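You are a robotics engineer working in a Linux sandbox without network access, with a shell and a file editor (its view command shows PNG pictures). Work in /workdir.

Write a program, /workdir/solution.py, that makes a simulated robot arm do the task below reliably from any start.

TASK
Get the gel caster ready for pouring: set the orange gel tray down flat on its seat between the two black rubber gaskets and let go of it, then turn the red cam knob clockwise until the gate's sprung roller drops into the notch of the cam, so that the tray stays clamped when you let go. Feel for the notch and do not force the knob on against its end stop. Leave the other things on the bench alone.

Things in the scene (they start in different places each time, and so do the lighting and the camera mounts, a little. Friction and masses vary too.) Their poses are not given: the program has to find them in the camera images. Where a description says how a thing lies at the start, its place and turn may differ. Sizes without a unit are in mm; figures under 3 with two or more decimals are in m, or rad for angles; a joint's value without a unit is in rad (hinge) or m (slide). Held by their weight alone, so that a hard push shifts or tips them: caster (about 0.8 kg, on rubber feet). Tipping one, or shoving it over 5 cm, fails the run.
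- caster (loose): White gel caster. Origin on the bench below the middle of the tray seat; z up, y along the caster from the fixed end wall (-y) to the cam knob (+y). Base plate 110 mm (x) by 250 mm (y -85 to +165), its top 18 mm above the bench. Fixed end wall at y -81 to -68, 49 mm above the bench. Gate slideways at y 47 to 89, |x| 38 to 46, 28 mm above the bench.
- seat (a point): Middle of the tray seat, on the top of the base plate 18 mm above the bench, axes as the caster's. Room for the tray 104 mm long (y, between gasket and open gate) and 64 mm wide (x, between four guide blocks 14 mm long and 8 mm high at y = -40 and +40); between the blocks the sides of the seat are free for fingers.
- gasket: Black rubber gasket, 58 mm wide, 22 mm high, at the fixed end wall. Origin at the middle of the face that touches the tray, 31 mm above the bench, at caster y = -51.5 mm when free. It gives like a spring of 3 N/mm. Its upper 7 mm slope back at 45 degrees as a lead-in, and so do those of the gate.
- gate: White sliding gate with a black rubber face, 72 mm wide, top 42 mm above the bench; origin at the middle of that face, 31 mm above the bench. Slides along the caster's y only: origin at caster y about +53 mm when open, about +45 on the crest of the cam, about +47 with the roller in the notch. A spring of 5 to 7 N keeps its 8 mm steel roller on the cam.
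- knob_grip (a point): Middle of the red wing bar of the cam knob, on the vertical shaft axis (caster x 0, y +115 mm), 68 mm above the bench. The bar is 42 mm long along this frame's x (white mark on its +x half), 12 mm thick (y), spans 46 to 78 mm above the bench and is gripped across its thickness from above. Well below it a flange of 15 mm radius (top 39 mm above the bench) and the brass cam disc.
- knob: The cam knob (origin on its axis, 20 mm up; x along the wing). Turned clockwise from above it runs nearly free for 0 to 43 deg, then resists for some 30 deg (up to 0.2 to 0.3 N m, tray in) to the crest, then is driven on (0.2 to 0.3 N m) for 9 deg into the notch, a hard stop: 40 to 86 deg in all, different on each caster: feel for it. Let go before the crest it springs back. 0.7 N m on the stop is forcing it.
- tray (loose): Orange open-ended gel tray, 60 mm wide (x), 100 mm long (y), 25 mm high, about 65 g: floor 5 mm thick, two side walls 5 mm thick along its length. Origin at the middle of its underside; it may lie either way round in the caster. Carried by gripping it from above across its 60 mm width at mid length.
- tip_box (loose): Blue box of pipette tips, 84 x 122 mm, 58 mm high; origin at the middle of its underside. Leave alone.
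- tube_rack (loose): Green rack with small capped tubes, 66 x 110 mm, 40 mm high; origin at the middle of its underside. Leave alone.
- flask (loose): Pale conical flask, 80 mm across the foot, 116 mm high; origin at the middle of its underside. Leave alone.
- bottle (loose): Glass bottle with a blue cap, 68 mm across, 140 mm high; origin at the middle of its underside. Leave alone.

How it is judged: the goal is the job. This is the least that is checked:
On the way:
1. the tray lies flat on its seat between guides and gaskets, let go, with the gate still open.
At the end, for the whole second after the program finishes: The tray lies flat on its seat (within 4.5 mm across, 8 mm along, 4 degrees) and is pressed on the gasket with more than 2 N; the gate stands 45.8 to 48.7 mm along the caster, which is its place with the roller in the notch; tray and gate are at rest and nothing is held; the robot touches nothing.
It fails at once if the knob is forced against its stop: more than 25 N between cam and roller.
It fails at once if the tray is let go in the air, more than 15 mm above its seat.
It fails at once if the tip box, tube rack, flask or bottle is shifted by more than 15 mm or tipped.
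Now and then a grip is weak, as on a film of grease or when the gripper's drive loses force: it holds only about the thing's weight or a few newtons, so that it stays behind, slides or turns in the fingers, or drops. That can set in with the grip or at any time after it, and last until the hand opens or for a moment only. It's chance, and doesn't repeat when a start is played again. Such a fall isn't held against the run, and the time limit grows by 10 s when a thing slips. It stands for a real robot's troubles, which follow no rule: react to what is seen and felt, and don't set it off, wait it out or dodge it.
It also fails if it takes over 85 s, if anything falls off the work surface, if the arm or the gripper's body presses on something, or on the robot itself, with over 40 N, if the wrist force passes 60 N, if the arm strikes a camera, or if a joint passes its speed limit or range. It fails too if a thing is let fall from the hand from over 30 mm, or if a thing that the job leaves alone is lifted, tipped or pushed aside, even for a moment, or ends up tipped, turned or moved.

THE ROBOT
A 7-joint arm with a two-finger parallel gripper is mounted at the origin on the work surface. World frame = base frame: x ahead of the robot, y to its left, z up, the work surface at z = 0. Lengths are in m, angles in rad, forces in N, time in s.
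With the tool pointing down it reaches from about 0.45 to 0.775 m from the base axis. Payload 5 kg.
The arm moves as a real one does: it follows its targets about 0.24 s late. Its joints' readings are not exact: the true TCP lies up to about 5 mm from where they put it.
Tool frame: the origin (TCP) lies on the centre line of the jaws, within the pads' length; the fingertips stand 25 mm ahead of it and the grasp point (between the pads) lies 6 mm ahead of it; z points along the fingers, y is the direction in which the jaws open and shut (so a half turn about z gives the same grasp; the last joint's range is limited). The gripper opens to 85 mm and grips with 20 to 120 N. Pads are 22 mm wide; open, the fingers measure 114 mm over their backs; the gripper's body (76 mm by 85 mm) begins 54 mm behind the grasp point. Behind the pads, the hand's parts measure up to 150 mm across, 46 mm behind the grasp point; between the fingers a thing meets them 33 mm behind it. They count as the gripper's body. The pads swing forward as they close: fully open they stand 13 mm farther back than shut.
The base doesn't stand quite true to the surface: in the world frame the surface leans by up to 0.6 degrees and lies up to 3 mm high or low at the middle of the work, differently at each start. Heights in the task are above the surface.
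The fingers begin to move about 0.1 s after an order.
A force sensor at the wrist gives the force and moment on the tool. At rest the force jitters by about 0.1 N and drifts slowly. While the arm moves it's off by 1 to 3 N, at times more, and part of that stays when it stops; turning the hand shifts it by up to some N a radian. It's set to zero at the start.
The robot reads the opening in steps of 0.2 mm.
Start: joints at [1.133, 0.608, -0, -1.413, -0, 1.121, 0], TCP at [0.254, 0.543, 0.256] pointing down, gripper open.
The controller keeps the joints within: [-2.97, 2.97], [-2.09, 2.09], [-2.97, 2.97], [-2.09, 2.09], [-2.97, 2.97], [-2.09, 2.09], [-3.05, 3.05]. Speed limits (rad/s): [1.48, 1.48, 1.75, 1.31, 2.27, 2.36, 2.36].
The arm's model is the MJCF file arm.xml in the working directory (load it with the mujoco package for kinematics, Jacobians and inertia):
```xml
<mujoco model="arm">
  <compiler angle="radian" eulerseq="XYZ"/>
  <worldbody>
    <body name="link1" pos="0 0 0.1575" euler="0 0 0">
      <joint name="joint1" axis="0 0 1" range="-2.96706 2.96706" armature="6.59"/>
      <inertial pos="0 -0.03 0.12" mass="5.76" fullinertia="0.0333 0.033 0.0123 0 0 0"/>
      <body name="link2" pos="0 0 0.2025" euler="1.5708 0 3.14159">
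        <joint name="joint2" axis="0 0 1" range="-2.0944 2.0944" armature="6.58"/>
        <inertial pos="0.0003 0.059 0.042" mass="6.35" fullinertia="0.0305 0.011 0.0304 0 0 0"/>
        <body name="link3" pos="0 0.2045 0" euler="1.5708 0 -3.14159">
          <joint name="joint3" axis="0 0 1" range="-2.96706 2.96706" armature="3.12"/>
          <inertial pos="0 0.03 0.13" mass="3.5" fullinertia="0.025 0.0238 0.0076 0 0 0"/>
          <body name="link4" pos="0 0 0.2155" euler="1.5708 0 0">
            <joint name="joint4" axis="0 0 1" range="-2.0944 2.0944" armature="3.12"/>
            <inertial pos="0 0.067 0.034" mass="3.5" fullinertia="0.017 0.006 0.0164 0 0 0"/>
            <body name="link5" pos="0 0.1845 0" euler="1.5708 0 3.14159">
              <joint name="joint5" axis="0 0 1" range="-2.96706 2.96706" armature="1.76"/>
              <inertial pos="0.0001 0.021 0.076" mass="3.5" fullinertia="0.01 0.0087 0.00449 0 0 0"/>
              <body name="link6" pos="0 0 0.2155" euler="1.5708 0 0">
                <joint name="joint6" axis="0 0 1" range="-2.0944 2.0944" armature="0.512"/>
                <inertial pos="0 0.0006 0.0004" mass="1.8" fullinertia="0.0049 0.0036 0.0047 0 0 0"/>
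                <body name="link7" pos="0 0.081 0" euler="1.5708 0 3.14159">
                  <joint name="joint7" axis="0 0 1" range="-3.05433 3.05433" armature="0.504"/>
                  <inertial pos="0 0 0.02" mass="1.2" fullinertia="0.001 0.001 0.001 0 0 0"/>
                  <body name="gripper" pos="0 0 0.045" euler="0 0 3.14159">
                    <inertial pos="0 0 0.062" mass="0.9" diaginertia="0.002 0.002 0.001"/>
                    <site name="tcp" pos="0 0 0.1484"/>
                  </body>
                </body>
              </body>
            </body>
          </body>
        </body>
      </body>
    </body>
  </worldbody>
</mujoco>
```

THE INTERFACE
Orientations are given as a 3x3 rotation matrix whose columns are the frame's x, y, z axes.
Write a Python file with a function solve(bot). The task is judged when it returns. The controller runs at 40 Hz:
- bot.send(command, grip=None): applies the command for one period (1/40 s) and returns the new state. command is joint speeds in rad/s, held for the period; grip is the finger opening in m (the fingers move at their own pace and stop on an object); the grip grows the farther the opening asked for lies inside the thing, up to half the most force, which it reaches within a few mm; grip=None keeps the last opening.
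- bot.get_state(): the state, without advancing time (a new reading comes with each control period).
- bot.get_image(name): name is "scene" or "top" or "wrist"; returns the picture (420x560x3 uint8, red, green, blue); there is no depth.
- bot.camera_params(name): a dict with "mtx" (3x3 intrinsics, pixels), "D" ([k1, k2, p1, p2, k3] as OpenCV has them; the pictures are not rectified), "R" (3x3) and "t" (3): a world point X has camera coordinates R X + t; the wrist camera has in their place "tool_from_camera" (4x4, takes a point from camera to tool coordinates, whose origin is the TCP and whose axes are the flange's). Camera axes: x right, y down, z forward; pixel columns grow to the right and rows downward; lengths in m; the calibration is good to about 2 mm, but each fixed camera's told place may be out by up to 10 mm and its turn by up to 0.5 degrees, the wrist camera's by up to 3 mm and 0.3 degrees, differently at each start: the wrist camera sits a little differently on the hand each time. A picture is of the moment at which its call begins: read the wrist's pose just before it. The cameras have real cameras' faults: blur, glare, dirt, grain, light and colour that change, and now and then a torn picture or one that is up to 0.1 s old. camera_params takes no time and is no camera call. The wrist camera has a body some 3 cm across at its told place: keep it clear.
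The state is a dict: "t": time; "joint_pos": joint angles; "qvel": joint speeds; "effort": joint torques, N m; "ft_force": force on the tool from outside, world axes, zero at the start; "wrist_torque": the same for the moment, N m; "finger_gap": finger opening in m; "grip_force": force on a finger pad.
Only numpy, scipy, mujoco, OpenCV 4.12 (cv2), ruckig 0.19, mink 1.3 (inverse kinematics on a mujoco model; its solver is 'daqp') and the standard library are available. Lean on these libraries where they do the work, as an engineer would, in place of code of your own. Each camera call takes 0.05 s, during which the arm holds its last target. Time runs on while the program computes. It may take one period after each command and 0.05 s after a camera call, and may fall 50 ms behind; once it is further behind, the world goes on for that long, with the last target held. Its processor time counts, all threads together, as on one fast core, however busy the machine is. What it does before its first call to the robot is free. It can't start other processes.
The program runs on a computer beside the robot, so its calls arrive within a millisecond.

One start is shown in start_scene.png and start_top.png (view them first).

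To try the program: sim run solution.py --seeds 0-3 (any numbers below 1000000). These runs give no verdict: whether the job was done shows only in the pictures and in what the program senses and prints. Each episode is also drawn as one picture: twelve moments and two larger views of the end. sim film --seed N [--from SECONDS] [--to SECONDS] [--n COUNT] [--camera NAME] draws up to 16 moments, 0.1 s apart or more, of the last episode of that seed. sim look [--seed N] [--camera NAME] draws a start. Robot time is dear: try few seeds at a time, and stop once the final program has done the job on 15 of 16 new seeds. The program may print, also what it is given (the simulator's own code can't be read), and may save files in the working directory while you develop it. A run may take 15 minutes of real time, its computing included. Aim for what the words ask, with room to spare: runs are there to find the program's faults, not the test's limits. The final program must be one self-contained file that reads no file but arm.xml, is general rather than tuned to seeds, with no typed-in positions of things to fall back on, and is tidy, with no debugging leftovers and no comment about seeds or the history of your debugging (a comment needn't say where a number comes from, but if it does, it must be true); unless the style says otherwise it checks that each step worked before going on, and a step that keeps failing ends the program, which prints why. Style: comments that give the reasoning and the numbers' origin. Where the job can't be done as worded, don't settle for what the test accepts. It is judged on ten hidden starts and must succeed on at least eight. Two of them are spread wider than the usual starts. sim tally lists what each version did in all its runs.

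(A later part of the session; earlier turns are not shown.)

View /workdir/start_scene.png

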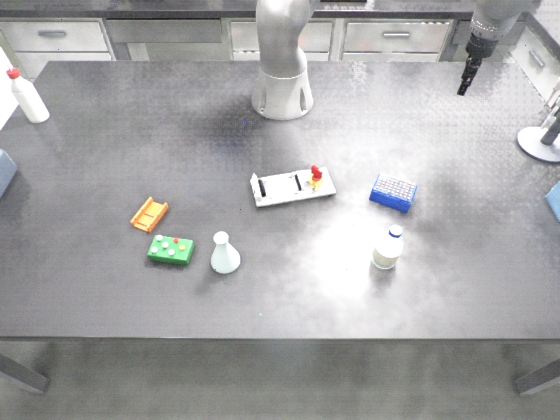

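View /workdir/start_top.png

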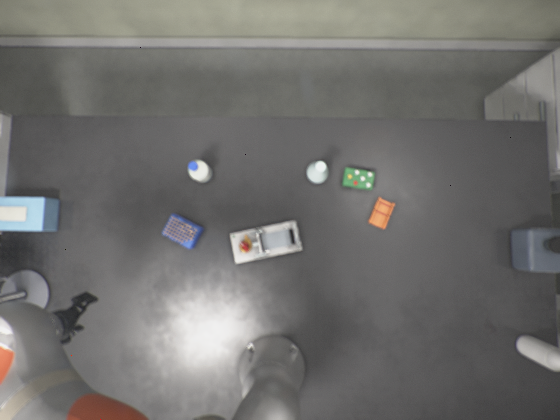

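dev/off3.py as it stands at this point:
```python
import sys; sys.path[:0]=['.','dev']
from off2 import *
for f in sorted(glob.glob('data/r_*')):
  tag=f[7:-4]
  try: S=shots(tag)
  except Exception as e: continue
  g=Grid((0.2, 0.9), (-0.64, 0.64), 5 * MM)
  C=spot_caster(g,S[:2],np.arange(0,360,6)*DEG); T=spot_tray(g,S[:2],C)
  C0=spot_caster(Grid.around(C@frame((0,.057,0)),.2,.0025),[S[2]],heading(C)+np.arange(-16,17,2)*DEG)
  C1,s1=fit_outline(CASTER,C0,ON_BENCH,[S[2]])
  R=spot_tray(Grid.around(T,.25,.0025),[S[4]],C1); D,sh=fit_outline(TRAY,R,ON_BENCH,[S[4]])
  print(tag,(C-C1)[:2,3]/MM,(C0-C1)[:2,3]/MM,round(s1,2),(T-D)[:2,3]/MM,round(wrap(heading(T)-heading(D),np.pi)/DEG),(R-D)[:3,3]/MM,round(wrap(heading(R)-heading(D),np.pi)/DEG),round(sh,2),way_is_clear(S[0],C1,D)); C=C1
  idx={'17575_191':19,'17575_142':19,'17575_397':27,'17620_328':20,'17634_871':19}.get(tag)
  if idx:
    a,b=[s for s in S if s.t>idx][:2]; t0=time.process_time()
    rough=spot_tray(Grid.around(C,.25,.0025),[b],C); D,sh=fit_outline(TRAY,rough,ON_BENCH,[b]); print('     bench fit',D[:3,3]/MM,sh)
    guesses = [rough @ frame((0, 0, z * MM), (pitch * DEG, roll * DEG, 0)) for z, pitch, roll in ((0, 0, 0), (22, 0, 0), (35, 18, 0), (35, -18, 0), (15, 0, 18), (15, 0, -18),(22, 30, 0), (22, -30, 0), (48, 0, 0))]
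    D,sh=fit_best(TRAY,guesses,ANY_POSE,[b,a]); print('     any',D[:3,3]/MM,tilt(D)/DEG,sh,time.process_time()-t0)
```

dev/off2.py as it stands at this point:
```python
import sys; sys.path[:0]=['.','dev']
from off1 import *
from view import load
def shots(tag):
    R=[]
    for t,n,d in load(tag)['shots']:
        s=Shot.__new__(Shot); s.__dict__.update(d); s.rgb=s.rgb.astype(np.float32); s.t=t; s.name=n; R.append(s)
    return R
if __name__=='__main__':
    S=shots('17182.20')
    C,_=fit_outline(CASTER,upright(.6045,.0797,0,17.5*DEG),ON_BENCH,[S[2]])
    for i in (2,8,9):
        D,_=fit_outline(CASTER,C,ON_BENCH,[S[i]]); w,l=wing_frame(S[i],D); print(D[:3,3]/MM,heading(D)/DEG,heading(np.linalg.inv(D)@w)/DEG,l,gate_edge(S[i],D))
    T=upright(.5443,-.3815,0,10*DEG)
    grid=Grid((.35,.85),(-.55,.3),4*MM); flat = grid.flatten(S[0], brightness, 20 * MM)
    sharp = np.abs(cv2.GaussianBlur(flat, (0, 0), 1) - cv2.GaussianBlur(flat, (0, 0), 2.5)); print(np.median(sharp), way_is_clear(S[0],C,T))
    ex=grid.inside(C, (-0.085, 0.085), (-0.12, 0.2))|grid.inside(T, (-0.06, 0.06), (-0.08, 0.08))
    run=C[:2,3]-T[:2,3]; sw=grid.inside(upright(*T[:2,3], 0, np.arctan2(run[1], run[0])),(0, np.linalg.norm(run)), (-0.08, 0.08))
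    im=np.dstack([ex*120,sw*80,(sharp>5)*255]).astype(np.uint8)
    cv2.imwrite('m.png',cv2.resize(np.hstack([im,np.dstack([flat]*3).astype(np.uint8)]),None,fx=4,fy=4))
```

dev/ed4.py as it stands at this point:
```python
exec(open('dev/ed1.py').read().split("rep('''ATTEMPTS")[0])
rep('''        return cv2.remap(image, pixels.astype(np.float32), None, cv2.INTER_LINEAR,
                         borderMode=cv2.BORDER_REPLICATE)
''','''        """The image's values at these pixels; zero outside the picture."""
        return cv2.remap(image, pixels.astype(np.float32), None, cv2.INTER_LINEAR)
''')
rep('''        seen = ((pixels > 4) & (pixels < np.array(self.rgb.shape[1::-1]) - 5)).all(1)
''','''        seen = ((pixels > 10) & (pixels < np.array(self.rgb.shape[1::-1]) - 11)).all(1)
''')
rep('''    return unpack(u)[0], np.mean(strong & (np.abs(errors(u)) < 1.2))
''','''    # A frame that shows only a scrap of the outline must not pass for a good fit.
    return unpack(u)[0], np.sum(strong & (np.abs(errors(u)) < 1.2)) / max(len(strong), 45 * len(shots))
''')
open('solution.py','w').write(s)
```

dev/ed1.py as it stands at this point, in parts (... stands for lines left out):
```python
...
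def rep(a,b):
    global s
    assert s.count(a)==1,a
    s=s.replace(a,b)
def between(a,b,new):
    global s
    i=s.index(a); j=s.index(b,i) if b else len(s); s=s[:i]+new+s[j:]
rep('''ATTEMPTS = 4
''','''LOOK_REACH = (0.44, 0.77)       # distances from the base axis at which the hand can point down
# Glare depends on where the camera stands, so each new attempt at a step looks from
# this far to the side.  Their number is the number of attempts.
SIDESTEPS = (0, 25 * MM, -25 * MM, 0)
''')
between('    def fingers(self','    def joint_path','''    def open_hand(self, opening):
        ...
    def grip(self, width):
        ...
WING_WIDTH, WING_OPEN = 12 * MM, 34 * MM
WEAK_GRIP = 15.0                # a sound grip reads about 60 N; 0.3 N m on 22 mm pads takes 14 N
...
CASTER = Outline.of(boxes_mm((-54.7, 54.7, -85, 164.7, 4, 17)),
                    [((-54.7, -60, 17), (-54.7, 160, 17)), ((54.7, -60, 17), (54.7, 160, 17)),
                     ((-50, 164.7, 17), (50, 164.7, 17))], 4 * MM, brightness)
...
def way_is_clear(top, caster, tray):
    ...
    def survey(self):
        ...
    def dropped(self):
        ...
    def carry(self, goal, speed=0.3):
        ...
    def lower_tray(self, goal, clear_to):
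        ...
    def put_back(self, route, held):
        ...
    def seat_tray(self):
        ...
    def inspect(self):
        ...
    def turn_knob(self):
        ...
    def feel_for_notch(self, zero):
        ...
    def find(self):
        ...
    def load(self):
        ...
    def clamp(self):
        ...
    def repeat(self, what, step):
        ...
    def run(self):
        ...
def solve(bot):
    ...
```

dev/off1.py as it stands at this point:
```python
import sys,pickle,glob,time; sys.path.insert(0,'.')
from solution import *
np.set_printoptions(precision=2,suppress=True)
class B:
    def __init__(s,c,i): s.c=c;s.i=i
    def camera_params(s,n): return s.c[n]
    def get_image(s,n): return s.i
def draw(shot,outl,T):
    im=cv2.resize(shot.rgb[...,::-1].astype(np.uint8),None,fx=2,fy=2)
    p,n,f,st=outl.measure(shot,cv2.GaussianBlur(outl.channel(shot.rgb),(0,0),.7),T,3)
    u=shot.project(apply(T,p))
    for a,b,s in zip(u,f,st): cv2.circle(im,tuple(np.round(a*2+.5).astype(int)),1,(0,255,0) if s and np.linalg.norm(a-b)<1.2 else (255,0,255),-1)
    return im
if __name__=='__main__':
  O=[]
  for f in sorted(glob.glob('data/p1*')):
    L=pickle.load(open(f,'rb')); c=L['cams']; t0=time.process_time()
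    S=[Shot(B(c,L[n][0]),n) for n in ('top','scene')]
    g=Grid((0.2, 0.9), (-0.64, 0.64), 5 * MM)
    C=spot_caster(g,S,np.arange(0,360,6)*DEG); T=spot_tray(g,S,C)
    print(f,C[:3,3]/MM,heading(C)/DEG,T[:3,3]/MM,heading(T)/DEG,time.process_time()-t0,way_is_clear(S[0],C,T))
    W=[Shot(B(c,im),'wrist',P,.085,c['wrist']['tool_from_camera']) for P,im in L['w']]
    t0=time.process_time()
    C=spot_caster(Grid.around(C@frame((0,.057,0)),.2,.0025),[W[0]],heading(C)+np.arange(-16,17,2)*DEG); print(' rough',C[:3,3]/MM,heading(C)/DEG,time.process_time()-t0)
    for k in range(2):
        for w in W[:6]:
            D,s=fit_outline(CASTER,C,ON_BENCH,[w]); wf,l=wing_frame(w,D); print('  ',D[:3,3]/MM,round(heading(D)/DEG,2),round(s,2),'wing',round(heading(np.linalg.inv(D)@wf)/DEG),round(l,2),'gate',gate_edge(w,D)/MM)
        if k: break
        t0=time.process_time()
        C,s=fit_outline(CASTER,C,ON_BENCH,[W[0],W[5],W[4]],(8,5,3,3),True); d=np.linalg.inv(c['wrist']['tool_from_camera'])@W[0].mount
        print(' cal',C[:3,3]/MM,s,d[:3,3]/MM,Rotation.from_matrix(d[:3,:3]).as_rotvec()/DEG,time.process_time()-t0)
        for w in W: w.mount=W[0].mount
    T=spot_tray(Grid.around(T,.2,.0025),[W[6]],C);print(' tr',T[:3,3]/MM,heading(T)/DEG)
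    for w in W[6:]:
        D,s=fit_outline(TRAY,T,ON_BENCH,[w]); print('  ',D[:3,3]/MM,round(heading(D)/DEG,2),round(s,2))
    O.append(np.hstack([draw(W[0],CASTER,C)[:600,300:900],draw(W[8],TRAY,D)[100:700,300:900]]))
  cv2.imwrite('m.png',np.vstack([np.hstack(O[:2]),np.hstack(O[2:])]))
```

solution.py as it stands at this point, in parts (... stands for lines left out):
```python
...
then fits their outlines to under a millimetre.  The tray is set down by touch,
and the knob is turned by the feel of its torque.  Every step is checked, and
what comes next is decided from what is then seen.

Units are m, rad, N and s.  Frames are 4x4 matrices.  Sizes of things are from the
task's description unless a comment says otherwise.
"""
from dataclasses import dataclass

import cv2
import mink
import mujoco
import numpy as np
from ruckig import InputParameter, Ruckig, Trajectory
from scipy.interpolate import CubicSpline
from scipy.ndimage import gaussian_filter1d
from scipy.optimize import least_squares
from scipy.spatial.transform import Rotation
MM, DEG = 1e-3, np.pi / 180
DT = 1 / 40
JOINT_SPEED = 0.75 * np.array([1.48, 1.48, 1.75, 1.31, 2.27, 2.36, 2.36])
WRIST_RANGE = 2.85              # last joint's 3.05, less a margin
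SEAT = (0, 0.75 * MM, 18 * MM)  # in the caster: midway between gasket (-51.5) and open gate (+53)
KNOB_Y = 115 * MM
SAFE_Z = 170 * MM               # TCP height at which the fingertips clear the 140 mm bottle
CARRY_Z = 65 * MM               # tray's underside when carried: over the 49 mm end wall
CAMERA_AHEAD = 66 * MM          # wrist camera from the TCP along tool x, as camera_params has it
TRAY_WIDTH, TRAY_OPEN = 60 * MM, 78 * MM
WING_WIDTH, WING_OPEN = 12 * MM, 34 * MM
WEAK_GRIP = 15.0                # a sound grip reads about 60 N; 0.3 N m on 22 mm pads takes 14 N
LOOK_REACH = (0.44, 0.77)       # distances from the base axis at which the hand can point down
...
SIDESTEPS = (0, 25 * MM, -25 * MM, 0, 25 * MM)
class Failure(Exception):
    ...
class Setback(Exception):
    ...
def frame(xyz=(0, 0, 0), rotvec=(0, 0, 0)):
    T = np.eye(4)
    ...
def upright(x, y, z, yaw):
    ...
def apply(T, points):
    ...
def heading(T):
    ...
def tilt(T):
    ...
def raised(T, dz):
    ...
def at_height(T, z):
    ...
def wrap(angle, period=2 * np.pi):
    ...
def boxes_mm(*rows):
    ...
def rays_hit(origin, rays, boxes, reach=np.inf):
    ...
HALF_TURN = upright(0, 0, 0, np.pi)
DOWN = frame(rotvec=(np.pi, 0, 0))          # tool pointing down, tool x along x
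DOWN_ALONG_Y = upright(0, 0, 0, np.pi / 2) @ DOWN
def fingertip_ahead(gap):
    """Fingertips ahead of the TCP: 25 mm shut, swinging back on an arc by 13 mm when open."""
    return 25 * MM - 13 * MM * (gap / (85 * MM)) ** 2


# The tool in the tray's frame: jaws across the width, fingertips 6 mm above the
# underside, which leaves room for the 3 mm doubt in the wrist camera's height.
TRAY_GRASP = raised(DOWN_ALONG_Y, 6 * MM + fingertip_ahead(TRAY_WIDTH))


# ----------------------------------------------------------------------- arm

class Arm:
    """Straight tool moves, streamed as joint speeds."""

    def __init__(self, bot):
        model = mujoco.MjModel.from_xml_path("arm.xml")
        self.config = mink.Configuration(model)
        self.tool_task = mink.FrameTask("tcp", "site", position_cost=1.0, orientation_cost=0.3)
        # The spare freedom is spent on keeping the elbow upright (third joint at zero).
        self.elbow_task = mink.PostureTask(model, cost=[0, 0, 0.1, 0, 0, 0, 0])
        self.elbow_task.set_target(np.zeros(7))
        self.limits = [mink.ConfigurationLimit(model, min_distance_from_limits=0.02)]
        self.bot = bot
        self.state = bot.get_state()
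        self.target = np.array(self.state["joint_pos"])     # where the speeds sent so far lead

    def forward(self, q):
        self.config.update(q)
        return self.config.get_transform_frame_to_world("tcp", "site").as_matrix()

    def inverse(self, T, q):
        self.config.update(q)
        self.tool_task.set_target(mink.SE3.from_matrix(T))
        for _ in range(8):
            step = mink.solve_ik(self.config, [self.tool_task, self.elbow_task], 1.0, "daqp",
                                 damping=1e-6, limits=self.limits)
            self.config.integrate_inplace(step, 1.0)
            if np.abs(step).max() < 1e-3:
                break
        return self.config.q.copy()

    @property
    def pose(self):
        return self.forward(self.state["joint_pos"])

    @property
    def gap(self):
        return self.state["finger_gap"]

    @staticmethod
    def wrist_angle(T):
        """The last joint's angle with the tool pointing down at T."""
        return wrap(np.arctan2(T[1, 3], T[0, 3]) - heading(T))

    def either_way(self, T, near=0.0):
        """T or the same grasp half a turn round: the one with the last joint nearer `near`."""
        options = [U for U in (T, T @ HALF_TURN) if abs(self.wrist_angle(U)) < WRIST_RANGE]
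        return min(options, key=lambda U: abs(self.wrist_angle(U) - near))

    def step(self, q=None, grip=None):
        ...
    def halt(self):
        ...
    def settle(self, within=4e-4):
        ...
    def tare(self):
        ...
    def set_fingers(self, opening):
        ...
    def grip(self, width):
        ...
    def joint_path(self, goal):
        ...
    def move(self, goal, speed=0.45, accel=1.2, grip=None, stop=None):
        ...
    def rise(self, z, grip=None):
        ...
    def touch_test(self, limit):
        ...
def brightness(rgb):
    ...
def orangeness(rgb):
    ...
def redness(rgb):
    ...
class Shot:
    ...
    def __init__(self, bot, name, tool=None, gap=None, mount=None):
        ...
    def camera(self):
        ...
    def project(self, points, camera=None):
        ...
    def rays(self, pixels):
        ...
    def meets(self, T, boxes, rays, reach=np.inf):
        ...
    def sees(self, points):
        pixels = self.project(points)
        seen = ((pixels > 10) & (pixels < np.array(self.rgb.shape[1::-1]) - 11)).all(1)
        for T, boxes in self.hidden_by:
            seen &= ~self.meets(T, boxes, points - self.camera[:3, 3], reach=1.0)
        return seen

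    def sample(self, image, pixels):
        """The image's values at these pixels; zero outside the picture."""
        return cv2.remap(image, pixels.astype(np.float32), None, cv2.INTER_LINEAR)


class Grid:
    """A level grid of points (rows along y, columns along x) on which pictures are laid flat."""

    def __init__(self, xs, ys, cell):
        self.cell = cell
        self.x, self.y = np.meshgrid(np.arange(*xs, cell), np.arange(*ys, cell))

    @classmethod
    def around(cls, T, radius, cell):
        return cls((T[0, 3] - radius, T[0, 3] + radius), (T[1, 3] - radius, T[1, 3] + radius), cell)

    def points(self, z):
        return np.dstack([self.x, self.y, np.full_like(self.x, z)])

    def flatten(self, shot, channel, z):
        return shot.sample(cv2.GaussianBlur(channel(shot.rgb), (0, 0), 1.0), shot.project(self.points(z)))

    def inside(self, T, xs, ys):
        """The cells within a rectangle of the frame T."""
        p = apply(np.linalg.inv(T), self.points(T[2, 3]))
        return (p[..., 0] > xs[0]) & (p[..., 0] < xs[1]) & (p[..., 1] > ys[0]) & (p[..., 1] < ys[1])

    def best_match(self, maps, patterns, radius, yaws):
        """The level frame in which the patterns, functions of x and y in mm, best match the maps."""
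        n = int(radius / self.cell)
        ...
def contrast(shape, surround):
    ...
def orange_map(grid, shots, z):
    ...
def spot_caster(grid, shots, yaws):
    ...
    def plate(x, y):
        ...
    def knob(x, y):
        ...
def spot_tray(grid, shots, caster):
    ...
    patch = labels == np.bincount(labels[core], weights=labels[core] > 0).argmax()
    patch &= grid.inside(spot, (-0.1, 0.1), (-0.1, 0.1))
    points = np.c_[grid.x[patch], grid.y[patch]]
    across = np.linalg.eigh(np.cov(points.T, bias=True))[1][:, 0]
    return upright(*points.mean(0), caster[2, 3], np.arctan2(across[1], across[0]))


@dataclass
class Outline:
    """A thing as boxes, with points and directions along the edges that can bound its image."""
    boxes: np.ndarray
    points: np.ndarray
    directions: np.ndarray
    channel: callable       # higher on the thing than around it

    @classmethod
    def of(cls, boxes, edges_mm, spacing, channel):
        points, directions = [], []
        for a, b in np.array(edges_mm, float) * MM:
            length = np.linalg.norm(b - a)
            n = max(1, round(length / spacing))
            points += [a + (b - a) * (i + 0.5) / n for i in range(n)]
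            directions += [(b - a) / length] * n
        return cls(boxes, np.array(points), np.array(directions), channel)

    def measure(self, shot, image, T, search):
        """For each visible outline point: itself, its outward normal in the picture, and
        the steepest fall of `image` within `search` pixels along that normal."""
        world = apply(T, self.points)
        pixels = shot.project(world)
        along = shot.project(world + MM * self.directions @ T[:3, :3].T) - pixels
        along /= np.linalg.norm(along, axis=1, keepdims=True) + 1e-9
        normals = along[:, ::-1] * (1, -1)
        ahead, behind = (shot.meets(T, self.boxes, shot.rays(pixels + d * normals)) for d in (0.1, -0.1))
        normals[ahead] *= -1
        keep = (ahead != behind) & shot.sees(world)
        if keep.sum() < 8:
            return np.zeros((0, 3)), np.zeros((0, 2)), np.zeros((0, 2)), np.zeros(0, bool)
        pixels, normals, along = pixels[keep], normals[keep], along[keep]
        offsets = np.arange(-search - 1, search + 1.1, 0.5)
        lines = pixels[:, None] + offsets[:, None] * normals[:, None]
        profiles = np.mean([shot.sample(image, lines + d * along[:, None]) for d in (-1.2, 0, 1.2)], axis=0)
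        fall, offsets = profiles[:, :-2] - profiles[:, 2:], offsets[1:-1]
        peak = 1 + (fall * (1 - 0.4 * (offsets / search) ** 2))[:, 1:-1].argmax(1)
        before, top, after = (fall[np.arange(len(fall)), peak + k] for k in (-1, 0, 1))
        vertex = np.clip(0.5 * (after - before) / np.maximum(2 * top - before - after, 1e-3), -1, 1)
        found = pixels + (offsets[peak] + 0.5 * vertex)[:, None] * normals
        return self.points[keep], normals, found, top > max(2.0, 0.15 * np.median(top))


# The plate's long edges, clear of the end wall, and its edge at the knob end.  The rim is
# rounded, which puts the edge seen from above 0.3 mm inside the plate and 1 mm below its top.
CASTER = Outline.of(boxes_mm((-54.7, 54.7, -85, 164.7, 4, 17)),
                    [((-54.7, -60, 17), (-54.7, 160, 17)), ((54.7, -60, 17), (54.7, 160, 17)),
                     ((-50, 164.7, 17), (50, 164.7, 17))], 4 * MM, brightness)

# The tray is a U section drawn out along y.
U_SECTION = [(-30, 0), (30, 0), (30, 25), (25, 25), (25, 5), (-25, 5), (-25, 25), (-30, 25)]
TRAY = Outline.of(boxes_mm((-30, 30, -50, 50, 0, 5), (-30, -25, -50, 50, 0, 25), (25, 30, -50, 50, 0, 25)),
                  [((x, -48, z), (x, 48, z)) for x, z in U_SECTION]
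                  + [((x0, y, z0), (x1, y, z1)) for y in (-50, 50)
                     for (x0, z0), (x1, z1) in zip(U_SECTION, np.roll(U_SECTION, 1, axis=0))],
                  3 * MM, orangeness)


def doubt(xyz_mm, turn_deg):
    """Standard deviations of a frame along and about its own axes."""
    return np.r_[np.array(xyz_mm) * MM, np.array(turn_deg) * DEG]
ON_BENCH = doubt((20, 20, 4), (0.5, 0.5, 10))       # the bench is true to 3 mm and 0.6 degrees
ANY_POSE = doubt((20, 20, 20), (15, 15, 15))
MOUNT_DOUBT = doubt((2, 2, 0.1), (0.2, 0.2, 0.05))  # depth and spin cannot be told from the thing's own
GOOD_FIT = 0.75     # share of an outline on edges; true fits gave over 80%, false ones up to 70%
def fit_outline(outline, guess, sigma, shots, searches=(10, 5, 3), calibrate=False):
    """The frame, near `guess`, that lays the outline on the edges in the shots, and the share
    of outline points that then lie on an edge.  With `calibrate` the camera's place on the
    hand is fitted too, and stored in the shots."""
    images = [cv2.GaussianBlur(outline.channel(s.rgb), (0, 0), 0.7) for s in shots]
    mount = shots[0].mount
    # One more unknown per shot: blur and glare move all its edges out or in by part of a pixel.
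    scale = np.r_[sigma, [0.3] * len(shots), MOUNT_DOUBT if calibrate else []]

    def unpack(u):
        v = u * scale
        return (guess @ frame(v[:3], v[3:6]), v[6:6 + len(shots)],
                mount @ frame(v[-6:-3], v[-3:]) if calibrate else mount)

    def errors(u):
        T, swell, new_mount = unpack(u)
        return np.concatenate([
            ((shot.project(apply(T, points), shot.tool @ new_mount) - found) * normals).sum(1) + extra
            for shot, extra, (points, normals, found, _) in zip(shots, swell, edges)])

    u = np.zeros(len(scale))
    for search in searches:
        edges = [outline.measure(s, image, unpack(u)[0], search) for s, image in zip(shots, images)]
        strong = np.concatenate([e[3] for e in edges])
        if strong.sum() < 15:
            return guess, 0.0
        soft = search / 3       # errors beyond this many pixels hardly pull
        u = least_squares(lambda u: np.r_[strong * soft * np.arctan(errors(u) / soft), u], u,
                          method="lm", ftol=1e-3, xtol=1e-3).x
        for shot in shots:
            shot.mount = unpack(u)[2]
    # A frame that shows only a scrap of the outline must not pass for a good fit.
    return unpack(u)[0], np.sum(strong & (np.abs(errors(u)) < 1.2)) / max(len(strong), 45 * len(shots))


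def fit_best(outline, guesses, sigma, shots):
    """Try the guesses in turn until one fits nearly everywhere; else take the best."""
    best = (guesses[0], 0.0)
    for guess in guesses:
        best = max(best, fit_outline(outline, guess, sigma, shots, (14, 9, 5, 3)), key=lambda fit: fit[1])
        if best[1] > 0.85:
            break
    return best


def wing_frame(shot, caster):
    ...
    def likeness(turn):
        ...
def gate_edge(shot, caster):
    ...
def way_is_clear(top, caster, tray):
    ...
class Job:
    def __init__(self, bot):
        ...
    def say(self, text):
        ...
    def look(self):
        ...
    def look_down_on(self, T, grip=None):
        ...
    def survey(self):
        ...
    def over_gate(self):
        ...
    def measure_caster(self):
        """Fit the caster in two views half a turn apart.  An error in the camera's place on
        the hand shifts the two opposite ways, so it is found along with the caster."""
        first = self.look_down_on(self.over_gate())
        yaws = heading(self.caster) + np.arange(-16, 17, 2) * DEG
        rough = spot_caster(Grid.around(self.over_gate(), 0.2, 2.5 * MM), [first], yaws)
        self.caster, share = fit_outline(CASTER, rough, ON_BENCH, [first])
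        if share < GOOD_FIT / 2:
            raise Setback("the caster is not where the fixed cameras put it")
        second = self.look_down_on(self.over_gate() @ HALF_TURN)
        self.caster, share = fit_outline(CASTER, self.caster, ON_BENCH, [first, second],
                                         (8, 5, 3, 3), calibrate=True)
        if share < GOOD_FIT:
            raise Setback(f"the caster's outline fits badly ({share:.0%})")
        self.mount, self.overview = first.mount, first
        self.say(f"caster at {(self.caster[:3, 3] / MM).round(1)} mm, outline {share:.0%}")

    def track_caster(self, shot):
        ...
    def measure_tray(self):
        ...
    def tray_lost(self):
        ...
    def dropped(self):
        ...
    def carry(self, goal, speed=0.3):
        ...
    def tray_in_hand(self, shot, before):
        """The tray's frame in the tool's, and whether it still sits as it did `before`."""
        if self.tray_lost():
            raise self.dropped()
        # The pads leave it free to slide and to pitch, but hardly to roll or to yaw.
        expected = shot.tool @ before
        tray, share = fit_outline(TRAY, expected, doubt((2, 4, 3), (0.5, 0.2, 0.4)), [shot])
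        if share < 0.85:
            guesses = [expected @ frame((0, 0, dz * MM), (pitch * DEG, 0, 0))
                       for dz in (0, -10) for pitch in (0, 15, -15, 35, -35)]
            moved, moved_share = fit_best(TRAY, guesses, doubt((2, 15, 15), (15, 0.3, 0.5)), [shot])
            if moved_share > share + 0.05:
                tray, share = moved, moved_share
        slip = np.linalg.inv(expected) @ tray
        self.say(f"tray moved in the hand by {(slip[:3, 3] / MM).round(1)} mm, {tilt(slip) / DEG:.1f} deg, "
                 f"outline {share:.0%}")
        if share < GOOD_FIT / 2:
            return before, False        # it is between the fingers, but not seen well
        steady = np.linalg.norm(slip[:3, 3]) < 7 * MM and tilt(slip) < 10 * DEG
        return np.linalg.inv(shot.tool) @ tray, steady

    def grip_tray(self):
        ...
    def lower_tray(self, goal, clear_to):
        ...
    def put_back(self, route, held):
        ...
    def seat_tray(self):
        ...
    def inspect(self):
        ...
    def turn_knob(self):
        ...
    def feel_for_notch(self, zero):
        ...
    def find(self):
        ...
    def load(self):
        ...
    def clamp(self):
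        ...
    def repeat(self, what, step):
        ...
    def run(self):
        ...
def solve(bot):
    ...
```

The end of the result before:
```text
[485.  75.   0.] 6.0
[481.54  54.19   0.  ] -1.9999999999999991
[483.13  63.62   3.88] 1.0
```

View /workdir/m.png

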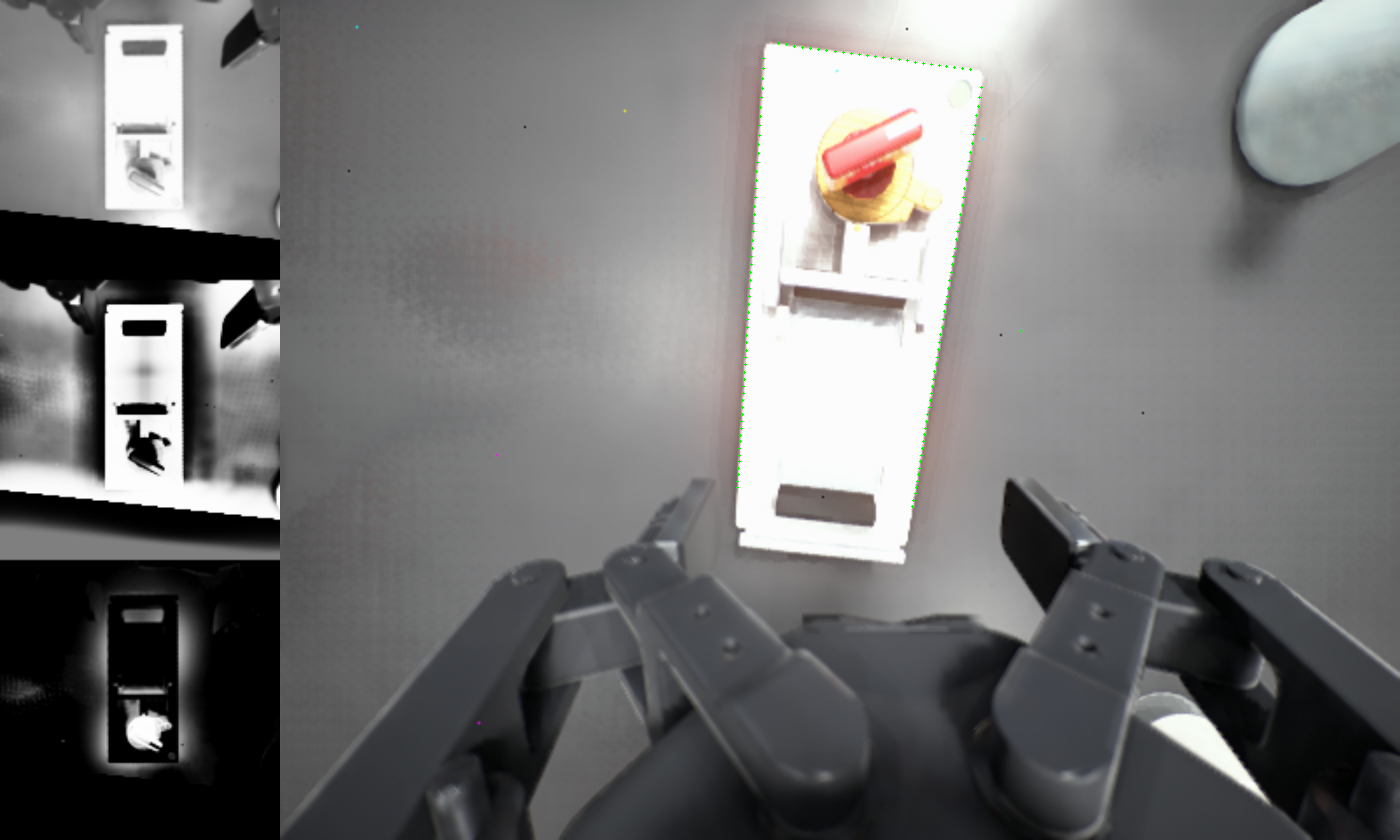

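```bash
cd /workdir; cat > dev/ed5.py <<'E'
exec(open('dev/ed1.py').read().split("rep('''ATTEMPTS")[0])
between('    def sample(self','class Grid','''    @staticmethod
    def sample(image, pixels, border=cv2.BORDER_REPLICATE):
        return cv2.remap(image, pixels.astype(np.float32), None, cv2.INTER_LINEAR, borderMode=border)


''')
between('    def flatten','    def inside','''    def flatten(self, shot, channel, z):
        # Beyond the picture the brightness is taken to go on, and colour to be absent.
        border = cv2.BORDER_REPLICATE if channel is brightness else cv2.BORDER_CONSTANT
        return shot.sample(cv2.GaussianBlur(channel(shot.rgb), (0, 0), 1.0), shot.project(self.points(z)), border)

''')
between('@dataclass',"# The plate's long",'''class Outline:
    """A thing as boxes, with points along the edges that can bound its image.
    `channel` is higher on the thing than around it."""

    def __init__(self, boxes, edges_mm, spacing, channel):
        self.boxes, self.channel = boxes, channel
        rows = []
        for edge, (a, b) in enumerate(np.array(edges_mm, float) * MM):
            length = np.linalg.norm(b - a)
            n = max(1, round(length / spacing))
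            rows += [(a + (b - a) * (i + 0.5) / n, (b - a) / length, edge) for i in range(n)]
        self.points, self.directions, self.edge = map(np.array, zip(*rows))

    def measure(self, shot, image, T, search):
        """Search `image` across the outline, `search` pixels each way.  Returns the indices of
        the points in view, their outward normals, the edge pixels, and which edges are distinct."""
        world = apply(T, self.points)
        pixels = shot.project(world)
        along = shot.project(world + MM * self.directions @ T[:3, :3].T) - pixels
        along /= np.linalg.norm(along, axis=1, keepdims=True) + 1e-9
        normals = along[:, ::-1] * (1, -1)
        # A point is on the silhouette if the thing lies to one side of it only.
        ahead, behind = (shot.meets(T, self.boxes, shot.rays(pixels + d * normals)) for d in (0.1, -0.1))
        normals[ahead] *= -1
        keep = np.flatnonzero((ahead != behind) & shot.sees(world))
        pixels, normals, along = pixels[keep], normals[keep], along[keep]
        if not len(keep):
            return keep, normals, pixels, np.zeros(0, bool)

        offsets = np.arange(-search - 1, search + 2.6, 0.5)
        lines = pixels[:, None] + offsets[:, None] * normals[:, None]
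        profiles = np.mean([shot.sample(image, lines + d * along[:, None]) for d in (-1.2, 0, 1.2)], axis=0)
        fall = profiles[:, :-5] - profiles[:, 2:-3]         # over one pixel
        before, here, after = fall[:, :-2], fall[:, 1:-1], fall[:, 2:]
        offsets = offsets[2:-5]
        # Of the steep places prefer one near by that falls right down to the background,
        # not one between two faces of the thing.
        beyond = profiles[:, 6:-1] - profiles.min(1, keepdims=True)
        merit = here * ((here >= before) & (here >= after)) * (1 - 0.4 * (offsets / search) ** 2) / (25 + beyond)
        peak = merit.argmax(1)
        before, here, after = (a[np.arange(len(keep)), peak] for a in (before, here, after))
        vertex = np.clip(0.5 * (after - before) / np.maximum(2 * here - before - after, 1e-3), -1, 1)
        found = pixels + (offsets[peak] + 0.5 * vertex)[:, None] * normals
        return keep, normals, found, (merit.max(1) > 0) & (here > max(2.0, 0.15 * np.median(here)))


''')
s=s.replace('Outline.of(','Outline(').replace('from dataclasses import dataclass\n\n','')
rep('''                    [((-54.7''','''                 [((-54.7''')
rep('''                     ((-50, 164.7''','''                  ((-50, 164.7''')
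rep('''                  [((x, -48, z), (x, 48, z)) for x, z in U_SECTION]
                  + [((x0, y, z0), (x1, y, z1)) for y in (-50, 50)
                     for (x0, z0), (x1, z1) in zip(U_SECTION, np.roll(U_SECTION, 1, axis=0))],
                  3 * MM''','''               [((x, -48, z), (x, 48, z)) for x, z in U_SECTION]
               + [((x0, y, z0), (x1, y, z1)) for y in (-50, 50)
                  for (x0, z0), (x1, z1) in zip(U_SECTION, np.roll(U_SECTION, 1, axis=0))],
               3 * MM''')
rep('''            ((shot.project(apply(T, points), shot.tool @ new_mount) - found) * normals).sum(1) + extra
            for shot, extra, (points, normals, found, _) in''','''            ((shot.project(apply(T, outline.points[i]), shot.tool @ new_mount) - found) * normals).sum(1) + extra
            for shot, extra, (i, normals, found, _) in''')
between("    # A frame that shows only","def fit_best",'''    on_edge = strong & (np.abs(errors(u)) < 1.2)
    # Neither a scrap of the outline nor a fit that misses a whole long edge may pass as good.
    edge = outline.edge[np.concatenate([e[0] for e in edges])]
    shares = [2 * on_edge[edge == e].mean() for e in np.unique(edge) if np.sum(edge == e) > 22]
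    return unpack(u)[0], min([on_edge.sum() / max(len(on_edge), 45 * len(shots))] + shares)


''')
rep("fit_outline(CASTER, rough, ON_BENCH, [first])","fit_outline(CASTER, rough, ON_BENCH, [first], (18, 10, 5, 3))")
rep('''        if share < GOOD_FIT / 2:
            raise Setback("the caster is not''','''        if share < GOOD_FIT:
            raise Setback("the caster is not''')
rep('''        if share < 0.85:
            guesses = [expected''','''        if share < GOOD_FIT:
            guesses = [expected''')
rep('moved_share > share + 0.05','moved_share > share + 0.1')
open('solution.py','w').write(s)
E
python3 dev/ed5.py; sed -i 's/u=shot.project(apply(T,p))/u=shot.project(apply(T,outl.points[p]))/' dev/off1.py; python3 dev/off3.py; cat > dev/off4.py <<'E'
import sys; sys.path[:0]=['.','dev']
from off2 import *
class J(Job):
    def __init__(s): pass
    def say(s,t): s.txt=t
    def tray_lost(s): return False
j=J(); N=np.linalg.inv(TRAY_GRASP)
for f in sorted(glob.glob('data/r_*')):
  tag=f[7:-4]
  try: S=shots(tag)
  except Exception: continue
  for s in [s for s in S if s.gap and .057<s.gap<.063][:2]:
    s.hidden_by=s.hidden_by[:1]
    h,_=j.tray_in_hand(s,N); t=j.txt[25:]; E=[]
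    for dy,dz,p in ((0,6,0),(0,13,0),(8,0,0),(0,0,4),(0,0,-4),(0,3,10),(0,3,-10),(0,5,25),(0,5,-25)):
        g,_=j.tray_in_hand(s,h@frame((0,dy*MM,dz*MM),(p*DEG,0,0))); e=np.linalg.inv(h)@g
        E.append('%.0f/%.0f'%(np.linalg.norm(e[:3,3])/MM,tilt(e)/DEG))
    print(tag,t,'|',*E)
E
python3 dev/off4.py
```

```text
17182.20 [-4.43 10.44] [ 0.46 -0.35] 1.0 [5.64 7.91] -2 [ 1.09  0.35 -3.25] 1 1.0 True
17393.80 [2.71 3.66] [-0.44  1.92] 1.0 [ 0.35 10.63] -2 [ 0.38 -0.38 -4.93] -1 1.0 False
17393.81 [-0.08  5.98] [-0.73 -3.26] 1.0 [ 5.1  10.48] 4 [-0.56 -0.77 -1.12] 0 1.0 True
17455.68 [-8.23  8.63] [-0.08 -0.62] 1.0 [ 0.58 13.33] 0 [-0.8   0.18 -3.3 ] 0 1.0 True
17456.25 [2.41 4.99] [ 0.03 -0.8 ] 1.0 [14.23 10.03] 5 [-3.58  1.03 -3.32] 13 0.86 True
17575_142 [-12.73   7.15] [0.73 1.34] 1.0 [-10.84  14.18] 0 [1.83 0.09 0.11] 0 1.0 True
     bench fit [491.62   9.45  28.36] 0.7703703703703704
     any [492.13  11.01  36.49] 14.13223055408691 1.0 0.10970268899999969
17575_191 [-2.99 -0.51] [0.46 1.18] 1.0 [-5.52 -3.58] -1 [ 0.88 -0.97 -3.46] 0 1.0 True
     bench fit [482.86  80.24  32.83] 0.6888888888888889
     any [483.51  82.57  39.58] 18.811315588888302 0.9966329966329966 0.10321084299999939
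17575_397 [0.89 7.35] [1.   4.06] 1.0 [11.12 15.65] -3 [ 1.99 -1.23 -0.2 ] 3 1.0 True
     bench fit [606.73 -24.55  29.01] 0.6906474820143885
     any [606.48 -22.76  36.05] 14.400741928591254 1.0 0.11579431099999926
17575_54 [2.87 6.12] [0.49 0.33] 1.0 [ 1.09 11.12] -3 [ 0.83  0.66 -0.25] -2 1.0 True
17620_328 [5.39 0.23] [ 1.93 -0.58] 1.0 [-0.91 -8.35] 2 [-0.01  0.26 -2.59] 0 1.0 True
     bench fit [549.8   60.77  22.05] 0.9104477611940298
     any [547.22  60.85  26.26] 7.64839564267715 1.0 0.10555604700000032
17634_871 [ 1.41 11.45] [1.52 0.66] 1.0 [-4.58  1.98] 1 [-0.48 -0.1  -3.38] 0 1.0 True
     bench fit [536.98 -98.86  34.54] 0.6119402985074627
     any [535.67 -95.84  43.01] 20.00056942150109 1.0 0.10244817699999942
17827_191 [-2.98 -0.5 ] [0.48 1.19] 1.0 [-5.36 -3.47] -1 [ 0.83 -0.14 -4.2 ] -1 0.99 True
17828_142 [-12.75   6.96] [0.71 1.15] 1.0 [-10.97  13.96] 0 [ 1.42  0.01 -0.17] 0 1.0 True
17919_375 [-4.13  3.92] [-0.09 -1.89] 1.0 [-4.16 11.96] 7 [-0.9  -0.9  -1.82] 0 1.0 True
17920_871 [ 1.39 11.43] [1.5  0.64] 1.0 [-4.32  1.58] 1 [ 1.    0.37 -3.7 ] 0 1.0 True
18034_232 [-3.23  1.55] [0.23 0.73] 1.0 [1.66 2.61] 2 [-0.37 -0.47 -2.53] 0 1.0 True
18034_625 [-4.7   1.43] [0.42 3.14] 1.0 [-2.97 10.05] -2 [-1.13 -4.    4.23] 1 0.71 True
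18034_79 [-13.66   9.18] [ 0.38 -1.63] 1.0 [ 6.2  14.64] -1 [ 1.03  0.77 -3.97] 2 1.0 True
18034_941 [ 1.87 11.38] [-1.59 -6.94] 1.0 [ 4.62 12.16] -4 [ 0.28 -0.79  0.23] 0 0.97 True
18102_970 [9.24 5.47] [0.2  2.15] 1.0 [ 6.79 -1.98] 0 [-0.72 -1.44  0.62] 0 0.99 True
17182.20  [ 0.2  0.6 -0.5] mm, 0.0 deg, outline 100% | 0/0 1/0 0/0 2/4 1/3 4/10 5/9 0/0 0/0
17182.20  [ 0.3  0.5 -0.7] mm, 0.0 deg, outline 100% | 0/0 1/0 0/0 2/4 2/3 4/10 5/9 0/0 0/0
17393.80  [0.3 0.4 1.5] mm, 0.1 deg, outline 100% | 0/0 1/0 0/0 1/4 2/3 4/10 5/9 0/0 0/0
17393.80  [0.2 0.3 0.8] mm, 0.0 deg, outline 90% | 0/0 1/0 0/0 2/4 2/4 4/10 5/9 0/0 0/0
17393.81  [ 0.2 -0.3 -0.2] mm, 0.1 deg, outline 100% | 0/0 1/0 0/0 1/4 2/4 0/0 4/10 0/0 0/0
17393.81  [ 0.3 -0.1 -1. ] mm, 0.2 deg, outline 98% | 0/0 1/0 0/1 1/4 1/4 4/10 5/10 0/1 0/1
17455.68  [ 0.4 -0.7 -0.9] mm, 0.0 deg, outline 100% | 0/0 1/0 0/0 1/4 1/3 4/10 5/9 1/0 0/0
17455.68  [ 0.4 -1.4 -2.4] mm, 0.1 deg, outline 90% | 0/0 1/0 0/1 2/4 2/4 1/1 5/10 0/0 0/0
17456.25  [0.  0.8 1.4] mm, 0.1 deg, outline 100% | 0/0 1/0 0/0 1/4 2/3 4/10 0/0 0/0 0/0
17456.25  [ 0.1  0.2 -0.2] mm, 0.1 deg, outline 100% | 0/0 1/0 0/0 2/4 1/4 5/10 5/9 0/0 0/0
17575_142  [-0.5  0.7  1. ] mm, 0.1 deg, outline 100% | 0/0 1/0 0/0 1/4 2/3 4/10 0/0 0/0 0/0
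17575_191  [-0.5  0.5 -0.5] mm, 0.0 deg, outline 100% | 0/0 1/0 0/0 1/4 2/4 0/0 5/9 0/0 0/0
17575_397  [ 0.  -0.  -0.2] mm, 0.0 deg, outline 100% | 0/0 1/0 0/0 2/4 1/3 4/10 5/9 0/0 0/0
17575_397  [0.  0.4 1.7] mm, 0.2 deg, outline 98% | 0/0 6/0 0/1 2/4 2/4 5/10 4/10 0/1 4/8
17575_54  [-0.6  0.1  0.3] mm, 0.2 deg, outline 100% | 0/0 1/0 0/1 2/4 1/3 0/1 5/9 0/1 0/1
17620_328  [0.3 0.4 0.3] mm, 0.1 deg, outline 97% | 0/0 1/0 0/0 2/4 2/4 4/10 5/9 0/0 0/0
17620_328  [ 0.8  0.  -2.1] mm, 0.2 deg, outline 81% | 0/0 1/0 2/4 2/4 2/4 2/4 5/9 2/4 2/4
17634_871  [-0.3  0.6  0.6] mm, 0.0 deg, outline 98% | 0/0 1/0 0/0 1/4 2/4 4/10 5/9 0/0 0/0
17827_191  [-0.5  0.5 -0.1] mm, 0.0 deg, outline 100% | 0/0 1/0 0/0 1/4 2/4 4/10 5/9 0/0 0/0
17827_191  [-0.3  0.3  0.9] mm, 0.1 deg, outline 95% | 0/0 1/0 0/0 1/4 2/4 0/0 5/10 0/0 0/1
17828_142  [-0.5  0.8  0.5] mm, 0.0 deg, outline 100% | 0/0 1/0 0/0 1/4 1/3 4/10 0/0 0/0 0/0
17828_142  [-0.2  0.7  1.8] mm, 0.1 deg, outline 97% | 0/0 1/0 0/0 1/4 2/4 4/10 5/9 0/0 0/0
17919_375  [-0.1 -0.3 -0.3] mm, 0.0 deg, outline 100% | 0/0 1/0 0/0 1/4 1/3 4/10 5/9 0/0 0/0
17919_375  [-0.  -0.1 -0.9] mm, 0.0 deg, outline 100% | 0/0 1/0 0/0 1/4 1/3 4/10 5/9 0/1 0/0
17920_871  [-0.3  0.4 -0.1] mm, 0.0 deg, outline 97% | 0/0 1/0 0/0 1/4 2/4 4/10 0/0 0/0 0/0
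17920_871  [-0.2  1.1  2.1] mm, 0.0 deg, outline 98% | 0/0 6/0 0/0 1/4 2/3 0/0 0/0 0/0 0/0
18034_232  [ 0.2  0.1 -0.1] mm, 0.2 deg, outline 100% | 0/0 1/0 0/0 1/4 2/3 4/10 5/9 0/0 0/0
18034_232  [ 0.3 -0.5 -1. ] mm, 0.1 deg, outline 98% | 0/0 1/0 0/0 2/4 1/4 5/10 5/9 0/0 0/0
18034_625  [-0.6  0.8  2. ] mm, 0.3 deg, outline 100% | 0/0 1/0 0/1 1/4 2/3 4/10 0/1 0/1 0/1
18034_625  [-0.4  0.3  1.3] mm, 0.1 deg, outline 98% | 0/0 1/0 10/0 2/4 1/4 4/10 5/9 0/0 0/0
18034_79  [ 0.1  0.3 -0.5] mm, 0.1 deg, outline 100% | 0/0 1/0 0/0 1/4 1/3 4/10 5/9 0/0 0/0
18034_79  [  0.1   0.  -14.7] mm, 0.1 deg, outline 97% | 1/0 0/0 1/0 2/4 1/4 1/0 4/9 1/0 1/0
18034_941  [-0.1  1.1  0.9] mm, 0.2 deg, outline 100% | 0/0 1/0 0/1 1/3 2/3 4/10 0/1 0/1 0/1
18034_941  [ 0.4 -1.  -0.8] mm, 0.1 deg, outline 79% | 0/0 1/0 0/0 2/4 2/4 0/1 5/10 0/1 0/1
18102_970  [-0.5  0.   0.2] mm, 0.1 deg, outline 100% | 0/0 1/0 0/0 2/4 1/3 4/10 5/9 0/0 0/0
18102_970  [-0.2 -0.5 -0.6] mm, 0.0 deg, outline 97% | 0/0 1/0 0/0 2/4 2/4 4/10 5/10 0/0 0/0
```

```bash
cd /workdir; sed -i 's/doubt((2, 4, 3), (0.5, 0.2, 0.4)), \[shot\])/doubt((2, 4, 3), (3, 0.2, 0.4)), [shot], (10, 6, 4, 3))/' solution.py; python3 dev/off4.py
```

```text
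17182.20  [ 0.2  0.6 -0.5] mm, 0.1 deg, outline 100% | 0/0 1/0 0/0 0/0 0/0 0/1 0/1 0/0 4/8
17182.20  [ 0.3  0.5 -0.7] mm, 0.1 deg, outline 100% | 0/0 1/0 0/0 0/0 0/0 0/1 0/1 0/0 4/7
17393.80  [0.3 0.5 1.4] mm, 0.2 deg, outline 100% | 0/0 1/0 0/0 0/0 0/0 0/1 0/1 0/0 4/7
17393.80  [0.2 0.2 0.8] mm, 0.1 deg, outline 91% | 1/0 0/0 0/0 1/1 0/1 1/2 1/1 0/0 5/8
17393.81  [ 0.2 -0.3 -0.2] mm, 0.2 deg, outline 100% | 0/0 1/0 0/0 0/0 0/0 0/1 0/1 0/0 5/9
17393.81  [ 0.3 -0.1 -1.2] mm, 0.6 deg, outline 98% | 0/0 1/0 9/2 0/1 0/0 1/2 0/1 0/0 5/9
17455.68  [ 0.4 -0.7 -0.9] mm, 0.1 deg, outline 100% | 0/0 1/0 0/0 0/0 0/0 0/1 1/1 0/0 4/8
17455.68  [ 0.4 -1.4 -2.7] mm, 0.6 deg, outline 88% | 0/0 1/1 0/1 1/1 0/1 1/3 1/2 0/0 6/11
17456.25  [0.  0.8 1.4] mm, 0.2 deg, outline 100% | 0/0 1/0 0/0 0/0 0/0 0/1 0/1 0/0 0/0
17456.25  [ 0.1  0.2 -0.2] mm, 0.3 deg, outline 100% | 0/0 1/1 0/0 0/1 0/0 0/1 1/1 0/0 5/10
17575_142  [-0.5  0.8  1. ] mm, 0.3 deg, outline 100% | 0/0 1/0 0/0 0/0 0/0 0/1 0/1 0/0 4/6
17575_191  [-0.5  0.4 -0.4] mm, 0.2 deg, outline 100% | 0/0 1/0 0/0 0/0 0/0 0/1 1/1 0/0 5/9
17575_397  [ 0.  -0.  -0.2] mm, 0.1 deg, outline 100% | 0/0 1/0 0/0 0/0 0/0 0/1 1/1 0/0 5/8
17575_397  [-0.   0.3  1.8] mm, 0.8 deg, outline 98% | 1/1 6/1 0/0 0/0 1/1 0/1 2/3 0/0 5/9
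17575_54  [-0.6  0.1  0.4] mm, 0.7 deg, outline 100% | 0/0 1/0 0/0 0/0 0/0 0/1 0/1 0/0 4/7
17620_328  [0.3 0.5 0.2] mm, 0.2 deg, outline 97% | 0/0 1/0 0/0 0/0 0/0 0/1 1/1 0/0 4/7
17620_328  [ 0.7 -0.  -0.9] mm, 2.5 deg, outline 80% | 1/2 2/2 1/2 0/0 1/3 1/2 2/4 1/2 3/6
17634_871  [-0.3  0.6  0.6] mm, 0.2 deg, outline 98% | 0/0 1/0 0/0 0/0 0/0 0/1 0/1 0/0 4/7
17827_191  [-0.5  0.5 -0.1] mm, 0.1 deg, outline 100% | 0/0 1/0 0/0 0/0 0/0 0/1 1/1 0/0 4/9
17827_191  [-0.3  0.2  1.1] mm, 0.4 deg, outline 93% | 1/0 1/1 0/0 0/0 0/1 0/1 1/1 0/0 5/9
17828_142  [-0.5  0.8  0.5] mm, 0.1 deg, outline 100% | 0/0 1/0 0/0 0/0 0/0 0/1 0/1 0/0 0/0
17828_142  [-0.2  0.7  1.7] mm, 0.4 deg, outline 98% | 0/0 1/0 0/0 0/0 0/0 0/1 1/1 0/0 4/7
17919_375  [-0.1 -0.3 -0.3] mm, 0.1 deg, outline 100% | 0/0 1/0 0/0 0/0 0/0 0/1 0/1 0/0 4/8
17919_375  [-0.  -0.1 -0.9] mm, 0.0 deg, outline 100% | 0/0 1/0 0/0 0/0 0/0 0/1 0/1 0/1 5/8
17920_871  [-0.3  0.4 -0.1] mm, 0.2 deg, outline 98% | 0/0 1/0 0/0 0/0 0/0 0/1 1/1 0/0 4/6
17920_871  [-0.2  1.1  2.1] mm, 0.2 deg, outline 98% | 0/0 6/1 0/0 0/0 0/0 0/1 1/1 0/0 0/0
18034_232  [ 0.2  0.1 -0.1] mm, 0.5 deg, outline 100% | 0/0 1/0 0/0 0/0 0/0 0/1 0/1 0/0 0/0
18034_232  [ 0.3 -0.4 -1. ] mm, 0.1 deg, outline 98% | 0/0 1/0 0/0 0/1 0/0 1/2 0/1 0/0 4/8
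18034_625  [-0.6  1.   1.8] mm, 1.3 deg, outline 100% | 0/0 1/0 1/0 0/0 0/0 0/1 1/1 0/0 4/8
18034_625  [-0.4  0.3  1. ] mm, 0.6 deg, outline 98% | 1/0 1/1 10/1 0/0 0/1 0/1 1/1 0/0 5/9
18034_79  [ 0.1  0.3 -0.4] mm, 0.4 deg, outline 100% | 0/0 1/0 0/0 0/0 0/0 0/1 0/1 0/0 4/8
18034_79  [  0.1  -0.  -14.6] mm, 0.6 deg, outline 97% | 1/0 0/0 1/0 1/1 1/0 1/2 1/1 1/0 4/9
18034_941  [-0.1  1.2  0.7] mm, 0.8 deg, outline 100% | 0/0 1/0 0/0 0/0 0/0 0/1 0/1 0/0 0/0
18034_941  [ 0.4 -0.9 -1. ] mm, 0.8 deg, outline 78% | 0/0 1/1 0/0 0/1 0/1 1/2 1/1 0/0 0/0
18102_970  [-0.5 -0.   0.2] mm, 0.2 deg, outline 100% | 0/0 1/0 0/0 0/0 0/0 0/1 0/1 0/0 0/0
18102_970  [-0.2 -0.5 -0.6] mm, 0.1 deg, outline 97% | 0/0 1/1 0/0 0/1 0/0 1/2 0/1 0/0 5/9
```

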